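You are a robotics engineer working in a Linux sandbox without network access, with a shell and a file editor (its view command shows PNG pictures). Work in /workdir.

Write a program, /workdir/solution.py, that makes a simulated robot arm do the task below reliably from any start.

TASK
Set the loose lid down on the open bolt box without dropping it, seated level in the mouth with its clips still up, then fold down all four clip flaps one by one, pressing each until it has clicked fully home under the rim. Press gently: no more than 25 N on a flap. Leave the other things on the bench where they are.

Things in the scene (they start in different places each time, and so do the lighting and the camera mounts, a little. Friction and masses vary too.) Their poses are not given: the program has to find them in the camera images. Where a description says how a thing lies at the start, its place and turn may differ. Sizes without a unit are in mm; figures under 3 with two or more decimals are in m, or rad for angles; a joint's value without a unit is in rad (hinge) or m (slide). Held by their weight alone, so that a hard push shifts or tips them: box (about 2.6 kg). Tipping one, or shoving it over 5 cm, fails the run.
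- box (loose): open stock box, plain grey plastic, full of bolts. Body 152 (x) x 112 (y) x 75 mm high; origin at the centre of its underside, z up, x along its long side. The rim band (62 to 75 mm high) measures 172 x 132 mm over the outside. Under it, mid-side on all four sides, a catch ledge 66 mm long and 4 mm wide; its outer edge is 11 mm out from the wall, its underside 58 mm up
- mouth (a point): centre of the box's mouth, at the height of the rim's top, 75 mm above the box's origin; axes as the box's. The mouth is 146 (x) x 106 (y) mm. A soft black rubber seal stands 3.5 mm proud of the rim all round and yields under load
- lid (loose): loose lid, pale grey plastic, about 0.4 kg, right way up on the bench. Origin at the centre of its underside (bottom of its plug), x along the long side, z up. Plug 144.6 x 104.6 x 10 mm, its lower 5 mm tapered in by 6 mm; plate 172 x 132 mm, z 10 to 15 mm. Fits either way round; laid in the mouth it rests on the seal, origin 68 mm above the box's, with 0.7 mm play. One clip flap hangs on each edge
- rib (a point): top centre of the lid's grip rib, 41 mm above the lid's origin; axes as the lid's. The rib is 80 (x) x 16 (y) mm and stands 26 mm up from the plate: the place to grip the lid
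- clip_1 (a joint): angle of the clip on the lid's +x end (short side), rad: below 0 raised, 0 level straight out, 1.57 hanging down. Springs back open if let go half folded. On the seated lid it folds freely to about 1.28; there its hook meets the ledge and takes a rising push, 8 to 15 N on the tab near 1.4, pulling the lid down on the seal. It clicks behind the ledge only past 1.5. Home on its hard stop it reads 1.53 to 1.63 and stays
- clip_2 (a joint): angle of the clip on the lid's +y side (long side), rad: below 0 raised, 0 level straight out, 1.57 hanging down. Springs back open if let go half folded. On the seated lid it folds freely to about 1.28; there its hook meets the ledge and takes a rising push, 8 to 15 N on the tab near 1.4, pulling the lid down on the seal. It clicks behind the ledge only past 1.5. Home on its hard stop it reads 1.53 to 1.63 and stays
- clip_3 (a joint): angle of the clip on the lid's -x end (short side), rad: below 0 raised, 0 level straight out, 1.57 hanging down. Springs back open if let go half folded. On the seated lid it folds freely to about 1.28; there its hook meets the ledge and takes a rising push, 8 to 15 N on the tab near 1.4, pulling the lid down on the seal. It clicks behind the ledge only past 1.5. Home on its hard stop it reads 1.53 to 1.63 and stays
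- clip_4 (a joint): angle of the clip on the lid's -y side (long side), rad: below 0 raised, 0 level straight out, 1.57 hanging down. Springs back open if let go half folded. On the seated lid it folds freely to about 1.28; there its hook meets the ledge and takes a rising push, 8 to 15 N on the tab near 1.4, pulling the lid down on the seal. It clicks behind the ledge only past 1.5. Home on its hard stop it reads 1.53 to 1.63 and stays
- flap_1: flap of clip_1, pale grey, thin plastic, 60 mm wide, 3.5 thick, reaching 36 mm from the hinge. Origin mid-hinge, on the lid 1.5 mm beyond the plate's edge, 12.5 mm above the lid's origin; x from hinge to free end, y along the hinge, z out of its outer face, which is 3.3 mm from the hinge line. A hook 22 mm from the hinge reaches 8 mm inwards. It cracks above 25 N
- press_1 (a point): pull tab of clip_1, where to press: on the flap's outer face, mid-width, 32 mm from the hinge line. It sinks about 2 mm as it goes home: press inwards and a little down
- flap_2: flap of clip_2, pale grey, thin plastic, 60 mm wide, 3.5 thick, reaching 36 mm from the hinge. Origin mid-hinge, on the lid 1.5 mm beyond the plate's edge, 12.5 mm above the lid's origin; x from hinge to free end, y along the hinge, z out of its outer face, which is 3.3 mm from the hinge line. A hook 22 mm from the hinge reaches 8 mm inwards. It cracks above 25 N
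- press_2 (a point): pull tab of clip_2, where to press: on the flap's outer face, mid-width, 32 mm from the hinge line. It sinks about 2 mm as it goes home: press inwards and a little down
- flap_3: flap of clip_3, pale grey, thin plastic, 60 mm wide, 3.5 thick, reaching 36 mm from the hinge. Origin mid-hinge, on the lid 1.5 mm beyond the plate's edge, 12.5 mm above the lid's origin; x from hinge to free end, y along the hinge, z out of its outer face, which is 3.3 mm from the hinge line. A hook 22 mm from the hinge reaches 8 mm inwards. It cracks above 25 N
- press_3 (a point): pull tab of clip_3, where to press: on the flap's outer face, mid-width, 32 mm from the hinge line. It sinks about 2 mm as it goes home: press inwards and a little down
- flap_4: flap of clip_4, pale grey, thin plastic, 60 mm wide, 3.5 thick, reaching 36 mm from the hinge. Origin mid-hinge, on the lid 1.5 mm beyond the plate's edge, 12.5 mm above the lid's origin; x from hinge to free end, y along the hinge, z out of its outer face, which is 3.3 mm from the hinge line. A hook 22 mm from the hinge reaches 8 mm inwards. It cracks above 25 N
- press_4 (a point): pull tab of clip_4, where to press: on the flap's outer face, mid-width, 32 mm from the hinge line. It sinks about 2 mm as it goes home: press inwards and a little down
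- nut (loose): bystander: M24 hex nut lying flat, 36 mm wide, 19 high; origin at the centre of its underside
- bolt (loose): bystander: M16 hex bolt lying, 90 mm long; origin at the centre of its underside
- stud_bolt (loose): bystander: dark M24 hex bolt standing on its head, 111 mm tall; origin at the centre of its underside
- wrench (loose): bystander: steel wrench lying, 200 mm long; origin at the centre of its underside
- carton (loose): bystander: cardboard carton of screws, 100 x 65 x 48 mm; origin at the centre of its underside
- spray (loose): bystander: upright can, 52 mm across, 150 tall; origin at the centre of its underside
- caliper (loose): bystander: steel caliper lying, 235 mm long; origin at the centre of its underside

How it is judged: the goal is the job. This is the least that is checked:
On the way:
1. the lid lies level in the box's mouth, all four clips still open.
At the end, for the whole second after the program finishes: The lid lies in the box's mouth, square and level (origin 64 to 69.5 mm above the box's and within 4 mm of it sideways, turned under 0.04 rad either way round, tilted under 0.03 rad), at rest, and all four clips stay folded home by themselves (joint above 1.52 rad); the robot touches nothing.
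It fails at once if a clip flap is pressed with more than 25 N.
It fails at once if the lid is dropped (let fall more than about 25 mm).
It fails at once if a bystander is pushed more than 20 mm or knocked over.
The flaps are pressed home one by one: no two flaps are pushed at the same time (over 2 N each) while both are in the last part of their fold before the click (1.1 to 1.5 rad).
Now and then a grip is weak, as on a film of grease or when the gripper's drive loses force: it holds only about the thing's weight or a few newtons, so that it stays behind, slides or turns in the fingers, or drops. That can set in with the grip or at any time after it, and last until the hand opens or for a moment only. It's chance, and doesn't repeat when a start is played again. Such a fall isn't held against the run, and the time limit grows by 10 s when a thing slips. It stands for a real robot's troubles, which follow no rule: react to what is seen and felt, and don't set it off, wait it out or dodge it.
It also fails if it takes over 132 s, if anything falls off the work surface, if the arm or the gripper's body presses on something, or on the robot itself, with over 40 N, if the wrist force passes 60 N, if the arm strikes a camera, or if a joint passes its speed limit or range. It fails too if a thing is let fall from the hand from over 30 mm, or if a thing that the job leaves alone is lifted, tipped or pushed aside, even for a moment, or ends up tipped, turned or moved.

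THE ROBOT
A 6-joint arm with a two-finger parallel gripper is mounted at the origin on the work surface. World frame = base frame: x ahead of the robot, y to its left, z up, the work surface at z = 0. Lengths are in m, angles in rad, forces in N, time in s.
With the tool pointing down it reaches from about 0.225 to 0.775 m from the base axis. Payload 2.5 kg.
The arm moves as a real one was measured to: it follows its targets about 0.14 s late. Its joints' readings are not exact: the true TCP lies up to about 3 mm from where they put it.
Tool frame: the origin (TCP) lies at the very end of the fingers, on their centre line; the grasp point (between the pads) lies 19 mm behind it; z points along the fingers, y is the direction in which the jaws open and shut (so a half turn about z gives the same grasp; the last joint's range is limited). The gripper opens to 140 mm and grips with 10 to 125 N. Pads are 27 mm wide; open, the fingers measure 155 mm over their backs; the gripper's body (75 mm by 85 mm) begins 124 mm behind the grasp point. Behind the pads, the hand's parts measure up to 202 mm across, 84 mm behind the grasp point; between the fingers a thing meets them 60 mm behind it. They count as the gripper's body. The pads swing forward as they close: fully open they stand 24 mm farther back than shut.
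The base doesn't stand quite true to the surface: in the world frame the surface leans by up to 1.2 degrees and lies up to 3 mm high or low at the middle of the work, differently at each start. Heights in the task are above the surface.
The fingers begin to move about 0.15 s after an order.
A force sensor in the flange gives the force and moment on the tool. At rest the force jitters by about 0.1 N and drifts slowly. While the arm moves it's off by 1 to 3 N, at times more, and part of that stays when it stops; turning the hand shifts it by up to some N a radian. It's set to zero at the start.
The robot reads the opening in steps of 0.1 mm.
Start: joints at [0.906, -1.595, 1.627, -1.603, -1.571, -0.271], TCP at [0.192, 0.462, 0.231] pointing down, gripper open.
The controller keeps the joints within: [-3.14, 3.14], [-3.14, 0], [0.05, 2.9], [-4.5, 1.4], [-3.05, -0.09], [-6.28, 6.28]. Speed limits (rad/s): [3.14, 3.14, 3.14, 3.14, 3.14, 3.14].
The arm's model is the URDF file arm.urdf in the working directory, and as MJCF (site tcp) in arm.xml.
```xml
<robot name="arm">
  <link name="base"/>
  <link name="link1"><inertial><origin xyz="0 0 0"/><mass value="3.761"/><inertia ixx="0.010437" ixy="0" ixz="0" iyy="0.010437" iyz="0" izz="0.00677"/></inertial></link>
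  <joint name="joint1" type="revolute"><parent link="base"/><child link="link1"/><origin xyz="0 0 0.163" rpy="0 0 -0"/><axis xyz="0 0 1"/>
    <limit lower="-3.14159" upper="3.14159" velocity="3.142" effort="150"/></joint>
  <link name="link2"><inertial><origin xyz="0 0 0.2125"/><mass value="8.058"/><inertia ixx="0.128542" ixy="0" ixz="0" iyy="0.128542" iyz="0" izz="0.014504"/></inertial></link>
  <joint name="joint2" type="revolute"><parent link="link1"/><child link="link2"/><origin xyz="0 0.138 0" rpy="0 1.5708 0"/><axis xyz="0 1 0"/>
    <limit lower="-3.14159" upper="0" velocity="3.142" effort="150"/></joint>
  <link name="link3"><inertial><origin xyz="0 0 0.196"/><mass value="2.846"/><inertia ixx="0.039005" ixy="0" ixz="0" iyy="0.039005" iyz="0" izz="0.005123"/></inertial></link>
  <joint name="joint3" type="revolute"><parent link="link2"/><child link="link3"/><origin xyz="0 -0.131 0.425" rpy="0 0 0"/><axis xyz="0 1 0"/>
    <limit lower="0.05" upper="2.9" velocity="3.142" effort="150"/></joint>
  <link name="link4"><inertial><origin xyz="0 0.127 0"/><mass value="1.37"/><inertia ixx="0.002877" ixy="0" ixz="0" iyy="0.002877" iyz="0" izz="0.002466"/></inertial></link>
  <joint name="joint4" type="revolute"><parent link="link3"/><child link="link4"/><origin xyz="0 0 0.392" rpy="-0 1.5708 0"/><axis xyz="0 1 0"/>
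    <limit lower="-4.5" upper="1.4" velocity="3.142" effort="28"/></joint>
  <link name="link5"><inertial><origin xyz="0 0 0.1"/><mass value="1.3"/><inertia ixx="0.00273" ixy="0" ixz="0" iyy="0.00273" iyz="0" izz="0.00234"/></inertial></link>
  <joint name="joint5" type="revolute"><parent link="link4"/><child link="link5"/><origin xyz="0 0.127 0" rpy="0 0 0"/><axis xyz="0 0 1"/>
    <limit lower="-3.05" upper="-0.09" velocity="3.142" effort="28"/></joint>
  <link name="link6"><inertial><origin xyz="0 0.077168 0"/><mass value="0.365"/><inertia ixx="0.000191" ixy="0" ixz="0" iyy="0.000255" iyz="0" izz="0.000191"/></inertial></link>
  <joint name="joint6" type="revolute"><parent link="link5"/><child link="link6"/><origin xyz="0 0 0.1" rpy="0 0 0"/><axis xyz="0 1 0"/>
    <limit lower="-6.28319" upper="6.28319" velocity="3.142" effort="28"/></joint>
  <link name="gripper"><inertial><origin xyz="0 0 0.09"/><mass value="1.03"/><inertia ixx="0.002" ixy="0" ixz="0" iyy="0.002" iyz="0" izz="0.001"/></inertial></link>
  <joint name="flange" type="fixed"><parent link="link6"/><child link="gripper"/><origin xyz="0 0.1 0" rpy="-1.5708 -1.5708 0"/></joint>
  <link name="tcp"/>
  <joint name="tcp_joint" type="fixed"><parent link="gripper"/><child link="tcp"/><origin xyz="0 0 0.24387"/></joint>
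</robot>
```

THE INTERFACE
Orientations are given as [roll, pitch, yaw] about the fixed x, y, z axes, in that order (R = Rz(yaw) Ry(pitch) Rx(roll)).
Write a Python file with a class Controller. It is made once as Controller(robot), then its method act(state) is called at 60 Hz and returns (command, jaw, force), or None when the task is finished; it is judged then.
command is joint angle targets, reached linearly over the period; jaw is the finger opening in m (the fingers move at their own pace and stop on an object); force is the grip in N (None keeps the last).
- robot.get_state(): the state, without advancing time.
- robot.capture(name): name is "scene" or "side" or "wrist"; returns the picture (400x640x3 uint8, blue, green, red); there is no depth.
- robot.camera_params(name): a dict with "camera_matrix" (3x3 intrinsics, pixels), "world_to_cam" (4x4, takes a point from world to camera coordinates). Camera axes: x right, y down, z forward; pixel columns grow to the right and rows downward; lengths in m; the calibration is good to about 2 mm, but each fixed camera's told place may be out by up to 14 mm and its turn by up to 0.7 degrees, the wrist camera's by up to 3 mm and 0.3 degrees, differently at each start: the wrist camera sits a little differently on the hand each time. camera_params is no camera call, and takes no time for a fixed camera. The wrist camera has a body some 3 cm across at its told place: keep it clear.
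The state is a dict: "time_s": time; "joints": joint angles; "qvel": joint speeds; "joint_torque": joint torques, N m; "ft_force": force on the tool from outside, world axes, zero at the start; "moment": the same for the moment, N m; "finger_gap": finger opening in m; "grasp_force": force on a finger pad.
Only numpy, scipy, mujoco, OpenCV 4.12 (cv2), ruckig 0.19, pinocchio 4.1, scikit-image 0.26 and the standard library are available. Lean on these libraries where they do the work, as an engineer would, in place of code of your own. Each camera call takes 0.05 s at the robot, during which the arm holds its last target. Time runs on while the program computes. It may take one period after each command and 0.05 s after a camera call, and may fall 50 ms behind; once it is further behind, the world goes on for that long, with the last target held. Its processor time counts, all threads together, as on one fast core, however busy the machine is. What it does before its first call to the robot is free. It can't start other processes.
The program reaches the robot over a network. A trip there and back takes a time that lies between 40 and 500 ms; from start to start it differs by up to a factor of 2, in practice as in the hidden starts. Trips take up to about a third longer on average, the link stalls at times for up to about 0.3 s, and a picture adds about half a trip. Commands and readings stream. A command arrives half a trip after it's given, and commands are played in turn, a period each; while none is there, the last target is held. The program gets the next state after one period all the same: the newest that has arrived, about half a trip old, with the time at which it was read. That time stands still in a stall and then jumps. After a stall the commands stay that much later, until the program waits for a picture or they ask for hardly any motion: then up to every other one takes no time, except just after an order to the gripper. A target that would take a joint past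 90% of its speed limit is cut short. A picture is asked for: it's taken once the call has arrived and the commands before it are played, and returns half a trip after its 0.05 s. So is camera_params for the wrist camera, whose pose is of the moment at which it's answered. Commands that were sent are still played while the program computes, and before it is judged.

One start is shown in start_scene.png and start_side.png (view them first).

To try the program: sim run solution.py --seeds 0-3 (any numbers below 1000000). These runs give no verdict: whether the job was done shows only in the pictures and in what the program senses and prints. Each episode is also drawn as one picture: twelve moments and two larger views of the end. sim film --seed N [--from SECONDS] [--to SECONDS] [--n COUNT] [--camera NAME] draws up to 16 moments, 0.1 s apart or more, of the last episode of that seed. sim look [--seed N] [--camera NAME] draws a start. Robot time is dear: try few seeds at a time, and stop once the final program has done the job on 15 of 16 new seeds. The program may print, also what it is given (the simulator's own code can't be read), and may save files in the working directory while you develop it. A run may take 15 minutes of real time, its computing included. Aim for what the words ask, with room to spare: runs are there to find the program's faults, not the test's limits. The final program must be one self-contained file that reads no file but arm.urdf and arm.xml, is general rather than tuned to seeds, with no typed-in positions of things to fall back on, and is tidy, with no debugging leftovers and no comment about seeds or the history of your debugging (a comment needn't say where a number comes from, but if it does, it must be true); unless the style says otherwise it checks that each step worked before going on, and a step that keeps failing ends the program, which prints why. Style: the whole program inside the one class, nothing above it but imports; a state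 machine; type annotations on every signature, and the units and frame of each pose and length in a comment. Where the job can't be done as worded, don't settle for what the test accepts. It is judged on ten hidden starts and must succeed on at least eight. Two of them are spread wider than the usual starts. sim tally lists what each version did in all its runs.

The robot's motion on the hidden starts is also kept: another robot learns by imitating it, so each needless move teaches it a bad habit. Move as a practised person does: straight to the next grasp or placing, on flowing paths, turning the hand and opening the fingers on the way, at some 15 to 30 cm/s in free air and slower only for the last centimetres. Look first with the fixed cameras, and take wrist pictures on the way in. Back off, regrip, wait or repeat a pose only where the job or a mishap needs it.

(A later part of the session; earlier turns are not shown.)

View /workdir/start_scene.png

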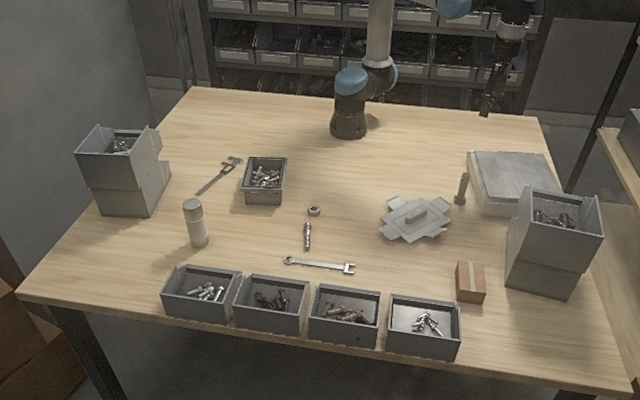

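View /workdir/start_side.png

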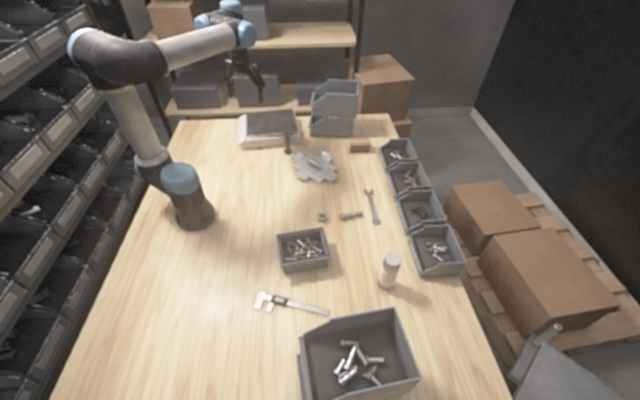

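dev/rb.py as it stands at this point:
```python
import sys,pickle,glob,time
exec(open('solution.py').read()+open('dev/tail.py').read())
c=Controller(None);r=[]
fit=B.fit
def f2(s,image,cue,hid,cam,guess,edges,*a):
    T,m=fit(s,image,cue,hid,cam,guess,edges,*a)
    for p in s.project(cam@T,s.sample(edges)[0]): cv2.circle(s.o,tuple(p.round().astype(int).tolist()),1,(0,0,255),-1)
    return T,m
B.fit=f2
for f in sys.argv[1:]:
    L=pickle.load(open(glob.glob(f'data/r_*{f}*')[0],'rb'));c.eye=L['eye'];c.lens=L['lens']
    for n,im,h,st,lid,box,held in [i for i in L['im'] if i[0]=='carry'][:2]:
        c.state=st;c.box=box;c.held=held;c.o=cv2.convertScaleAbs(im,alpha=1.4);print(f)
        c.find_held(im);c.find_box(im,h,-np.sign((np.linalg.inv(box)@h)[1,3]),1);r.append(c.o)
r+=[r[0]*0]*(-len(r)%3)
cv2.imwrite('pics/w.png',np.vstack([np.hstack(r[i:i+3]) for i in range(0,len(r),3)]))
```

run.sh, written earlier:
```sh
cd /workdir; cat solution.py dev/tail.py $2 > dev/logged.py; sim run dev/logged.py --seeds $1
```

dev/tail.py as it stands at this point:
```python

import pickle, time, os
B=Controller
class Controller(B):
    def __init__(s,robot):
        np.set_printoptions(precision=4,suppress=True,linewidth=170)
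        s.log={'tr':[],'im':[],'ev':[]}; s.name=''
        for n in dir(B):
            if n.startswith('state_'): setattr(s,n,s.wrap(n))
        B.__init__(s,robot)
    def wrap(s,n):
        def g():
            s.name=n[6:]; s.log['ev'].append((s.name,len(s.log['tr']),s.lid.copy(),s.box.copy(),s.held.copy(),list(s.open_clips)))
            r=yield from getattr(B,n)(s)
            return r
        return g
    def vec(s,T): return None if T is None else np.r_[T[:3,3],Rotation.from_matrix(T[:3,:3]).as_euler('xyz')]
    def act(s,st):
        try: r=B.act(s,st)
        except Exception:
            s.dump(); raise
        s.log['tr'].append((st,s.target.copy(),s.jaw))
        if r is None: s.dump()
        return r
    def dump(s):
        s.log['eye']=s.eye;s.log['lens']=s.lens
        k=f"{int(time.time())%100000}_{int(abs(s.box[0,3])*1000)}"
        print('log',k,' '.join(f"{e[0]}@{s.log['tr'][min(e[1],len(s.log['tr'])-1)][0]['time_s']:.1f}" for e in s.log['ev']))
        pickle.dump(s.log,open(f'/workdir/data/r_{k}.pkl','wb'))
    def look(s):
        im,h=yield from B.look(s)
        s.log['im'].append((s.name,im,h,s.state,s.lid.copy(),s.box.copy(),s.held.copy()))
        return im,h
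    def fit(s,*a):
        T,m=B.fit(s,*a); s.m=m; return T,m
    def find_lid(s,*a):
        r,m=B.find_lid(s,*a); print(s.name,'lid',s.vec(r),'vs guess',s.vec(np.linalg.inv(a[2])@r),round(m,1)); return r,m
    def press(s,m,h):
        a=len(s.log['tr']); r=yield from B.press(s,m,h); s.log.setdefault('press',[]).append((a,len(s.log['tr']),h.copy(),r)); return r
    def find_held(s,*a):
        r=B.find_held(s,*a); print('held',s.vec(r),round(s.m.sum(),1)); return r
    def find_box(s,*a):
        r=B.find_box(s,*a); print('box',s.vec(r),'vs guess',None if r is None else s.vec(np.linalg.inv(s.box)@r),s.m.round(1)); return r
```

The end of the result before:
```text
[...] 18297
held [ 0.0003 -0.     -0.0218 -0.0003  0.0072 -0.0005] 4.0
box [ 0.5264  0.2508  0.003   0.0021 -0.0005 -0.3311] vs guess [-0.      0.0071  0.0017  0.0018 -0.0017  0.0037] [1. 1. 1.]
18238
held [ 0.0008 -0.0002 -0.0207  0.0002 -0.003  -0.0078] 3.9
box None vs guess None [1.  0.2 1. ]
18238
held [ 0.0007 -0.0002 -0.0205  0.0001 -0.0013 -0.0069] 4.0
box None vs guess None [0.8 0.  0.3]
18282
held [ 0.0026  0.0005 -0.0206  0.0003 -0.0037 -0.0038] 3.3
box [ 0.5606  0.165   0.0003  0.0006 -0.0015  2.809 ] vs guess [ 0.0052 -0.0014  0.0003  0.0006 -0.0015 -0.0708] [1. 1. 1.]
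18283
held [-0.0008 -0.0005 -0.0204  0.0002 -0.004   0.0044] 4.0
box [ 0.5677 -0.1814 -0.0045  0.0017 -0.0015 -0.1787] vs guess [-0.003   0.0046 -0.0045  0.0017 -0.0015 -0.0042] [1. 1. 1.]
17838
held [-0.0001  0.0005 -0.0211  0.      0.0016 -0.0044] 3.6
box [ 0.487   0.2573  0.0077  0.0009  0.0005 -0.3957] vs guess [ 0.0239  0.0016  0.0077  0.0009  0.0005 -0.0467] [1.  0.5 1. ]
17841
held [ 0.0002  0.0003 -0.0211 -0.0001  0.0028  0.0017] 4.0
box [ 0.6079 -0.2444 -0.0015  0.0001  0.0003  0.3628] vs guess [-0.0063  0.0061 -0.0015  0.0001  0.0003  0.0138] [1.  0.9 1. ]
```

```bash
cd /workdir; sed -i "s/r,m=B.find_lid(s,\*a); print(/r,m=B.find_lid(s,*a); (s.name!='search' or m>3) and print(/" dev/tail.py; bash dev/run.sh 3,4,6,7 2>&1 | tee dev/last.txt; python dev/plot.py $(grep -o 'log [0-9_]*' dev/last.txt | cut -c5-) ; python dev/rb.py $(grep -o 'log [0-9_]*' dev/last.txt | cut -c5-) >/dev/null
```

View /workdir/pics/w.png

View /workdir/pics/o.png

```text
seed 3: ran (38.48 s, 0.24 s of it while the program computed)
  peaks (forces smoothed over 0.04 s; joint_speed as a share of its limit): {'wrist_N': 13.67, 'joint_speed': 0.65}
  printed:
    approach lid [ 0.5722  0.1012 -0.0028 -0.0017  0.0031  1.9529] vs guess [ 0.0081  0.0011 -0.0028 -0.0017  0.0031  0.033 ] 5.6
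    held [ 0.0007 -0.0005 -0.0206  0.0001 -0.0009 -0.0017] 4.0
    box None vs guess None [0.9 0.  0.8]
    Trying again: the box is not where expected
    held [ 0.0009 -0.001  -0.0208 -0.0001  0.0009  0.0021] 3.6
    box [ 0.4733 -0.1568 -0.0034 -0.001   0.0015 -3.0628] vs guess [ 0.0032  0.0037 -0.0034 -0.001   0.0015 -0.0084] [1.  0.9 0.9]
    check_seat lid [ 0.4721 -0.1536  0.0622  0.0056  0.0225 -3.0783] vs guess [ 0.0008 -0.0033 -0.0024  0.0066  0.021  -0.0155] 4.9
    check_clips lid [ 0.472  -0.1554  0.061   0.0103  0.0154 -3.0779] vs guess [-0.0013  0.0004 -0.0012  0.0047 -0.0071  0.0005] 8.0
    Done: the lid is seated and all four clips are home.
    log 18469_473 survey@0.0 approach@0.0 grasp@4.2 carry@6.5 carry@8.3 seat@10.4 check_seat@14.8 fold@15.7 fold@19.5 fold@24.7 fold@29.6 check_clips@34.7
seed 4: ran (39.68 s, 0.07 s of it while the program computed)
  peaks (forces smoothed over 0.04 s; joint_speed as a share of its limit): {'wrist_N': 10.85, 'joint_speed': 0.48}
  printed:
    approach lid [ 0.5672 -0.0977 -0.0011 -0.0015  0.0018  1.6084] vs guess [-0.0032 -0.017  -0.0011 -0.0015  0.0018 -0.0496] 5.4
    held [ 0.0026  0.0006 -0.0209  0.0002 -0.0013 -0.003 ] 3.6
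    box [ 0.5622  0.1665 -0.0024 -0.0012  0.0009  2.8063] vs guess [ 0.0039 -0.0033 -0.0024 -0.0012  0.0009 -0.0734] [0.8 0.7 1. ]
    check_seat lid [0.562  0.1655 0.0664 0.0013 0.0008 2.8052] vs guess [-0.0002  0.0009  0.0008  0.0025 -0.0001 -0.0012] 4.3
    check_clips lid [ 0.561   0.1635  0.0654 -0.0032 -0.0011  2.8065] vs guess [-0.0009  0.001  -0.0011 -0.0045 -0.0019  0.0013] 7.0
    Done: the lid is seated and all four clips are home.
    log 18475_562 survey@0.0 approach@0.0 grasp@5.0 carry@7.5 seat@9.3 check_seat@14.1 fold@15.0 fold@19.6 fold@25.1 fold@30.1 check_clips@35.8
seed 6: ran (38.71 s, 0.07 s of it while the program computed)
  peaks (forces smoothed over 0.04 s; joint_speed as a share of its limit): {'wrist_N': 9.1, 'joint_speed': 0.56}
  printed:
    approach lid [ 0.568  -0.1794 -0.0013  0.0015  0.0116  0.0911] vs guess [-0.0066 -0.0069 -0.0013  0.0015  0.0116  0.0039] 5.2
    held [-0.001   0.0001 -0.0213 -0.0001  0.0022 -0.0007] 4.0
    box None vs guess None [0.9 0.  0.8]
    Trying again: the box is not where expected
    held [-0.0019 -0.0002 -0.0253 -0.0018  0.0437  0.0002] 3.6
    box [ 0.6413  0.1892 -0.0003 -0.0009  0.0018 -0.0991] vs guess [-0.0048  0.0003 -0.0003 -0.0009  0.0018 -0.0118] [0.9 0.9 1. ]
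    check_seat lid [ 0.6405  0.189   0.067   0.0016  0.0029 -0.1046] vs guess [-0.0009 -0.0003 -0.0007  0.0024  0.001  -0.0056] 4.8
    check_clips lid [ 0.6423  0.1869  0.0667  0.0065 -0.002  -0.1022] vs guess [-0.0008 -0.0005 -0.0003  0.005  -0.0049  0.0024] 7.9
    Done: the lid is seated and all four clips are home.
    log 18473_641 survey@0.0 approach@0.0 grasp@5.1 carry@7.3 carry@9.4 seat@11.5 check_seat@15.1 fold@16.0 fold@19.5 fold@24.8 fold@29.6 check_clips@35.0
seed 7: ran (44.09 s, 0.19 s of it while the program computed)
  peaks (forces smoothed over 0.04 s; joint_speed as a share of its limit): {'wrist_N': 15.71, 'joint_speed': 0.45}
  printed:
    approach lid [0.5632 0.2735 0.0034 0.0001 0.0115 2.6645] vs guess [-0.0232  0.0056  0.0034  0.0001  0.0115  0.0465] 4.9
    held [ 0.0014 -0.0002 -0.0204  0.0003 -0.0053 -0.0046] 4.0
    box None vs guess None [1.  0.  0.8]
    Trying again: the box is not where expected
    held [ 0.0018 -0.0006 -0.0202  0.0003 -0.0071 -0.0022] 3.9
    box [ 0.5632 -0.2565 -0.0014 -0.0005  0.0016  2.9319] vs guess [ 0.0027 -0.0035 -0.0014 -0.0005  0.0016 -0.0351] [1.  0.9 1. ]
    check_seat lid [ 0.5634 -0.2536  0.0641  0.0023  0.0086  2.9163] vs guess [ 0.0003 -0.0029 -0.0026  0.0029  0.007  -0.0156] 4.9
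    check_clips lid [ 0.5627 -0.2557  0.0627  0.0061  0.0018  2.9208] vs guess [-0.0021  0.0009 -0.0013  0.0038 -0.0068  0.0045] 7.9
    Done: the lid is seated and all four clips are home.
    log 18477_563 survey@0.0 approach@0.0 grasp@4.5 carry@7.1 carry@9.7 seat@12.1 check_seat@17.9 fold@18.8 fold@22.6 fold@28.4 fold@33.9 check_clips@40.1
seed 3 drawn, picture: /workdir/pics/film_28_3.png
seed 4 drawn, picture: /workdir/pics/film_28_4.png
seed 6 drawn, picture: /workdir/pics/film_28_6.png
seed 7 drawn, picture: /workdir/pics/film_28_7.png
4 run
```

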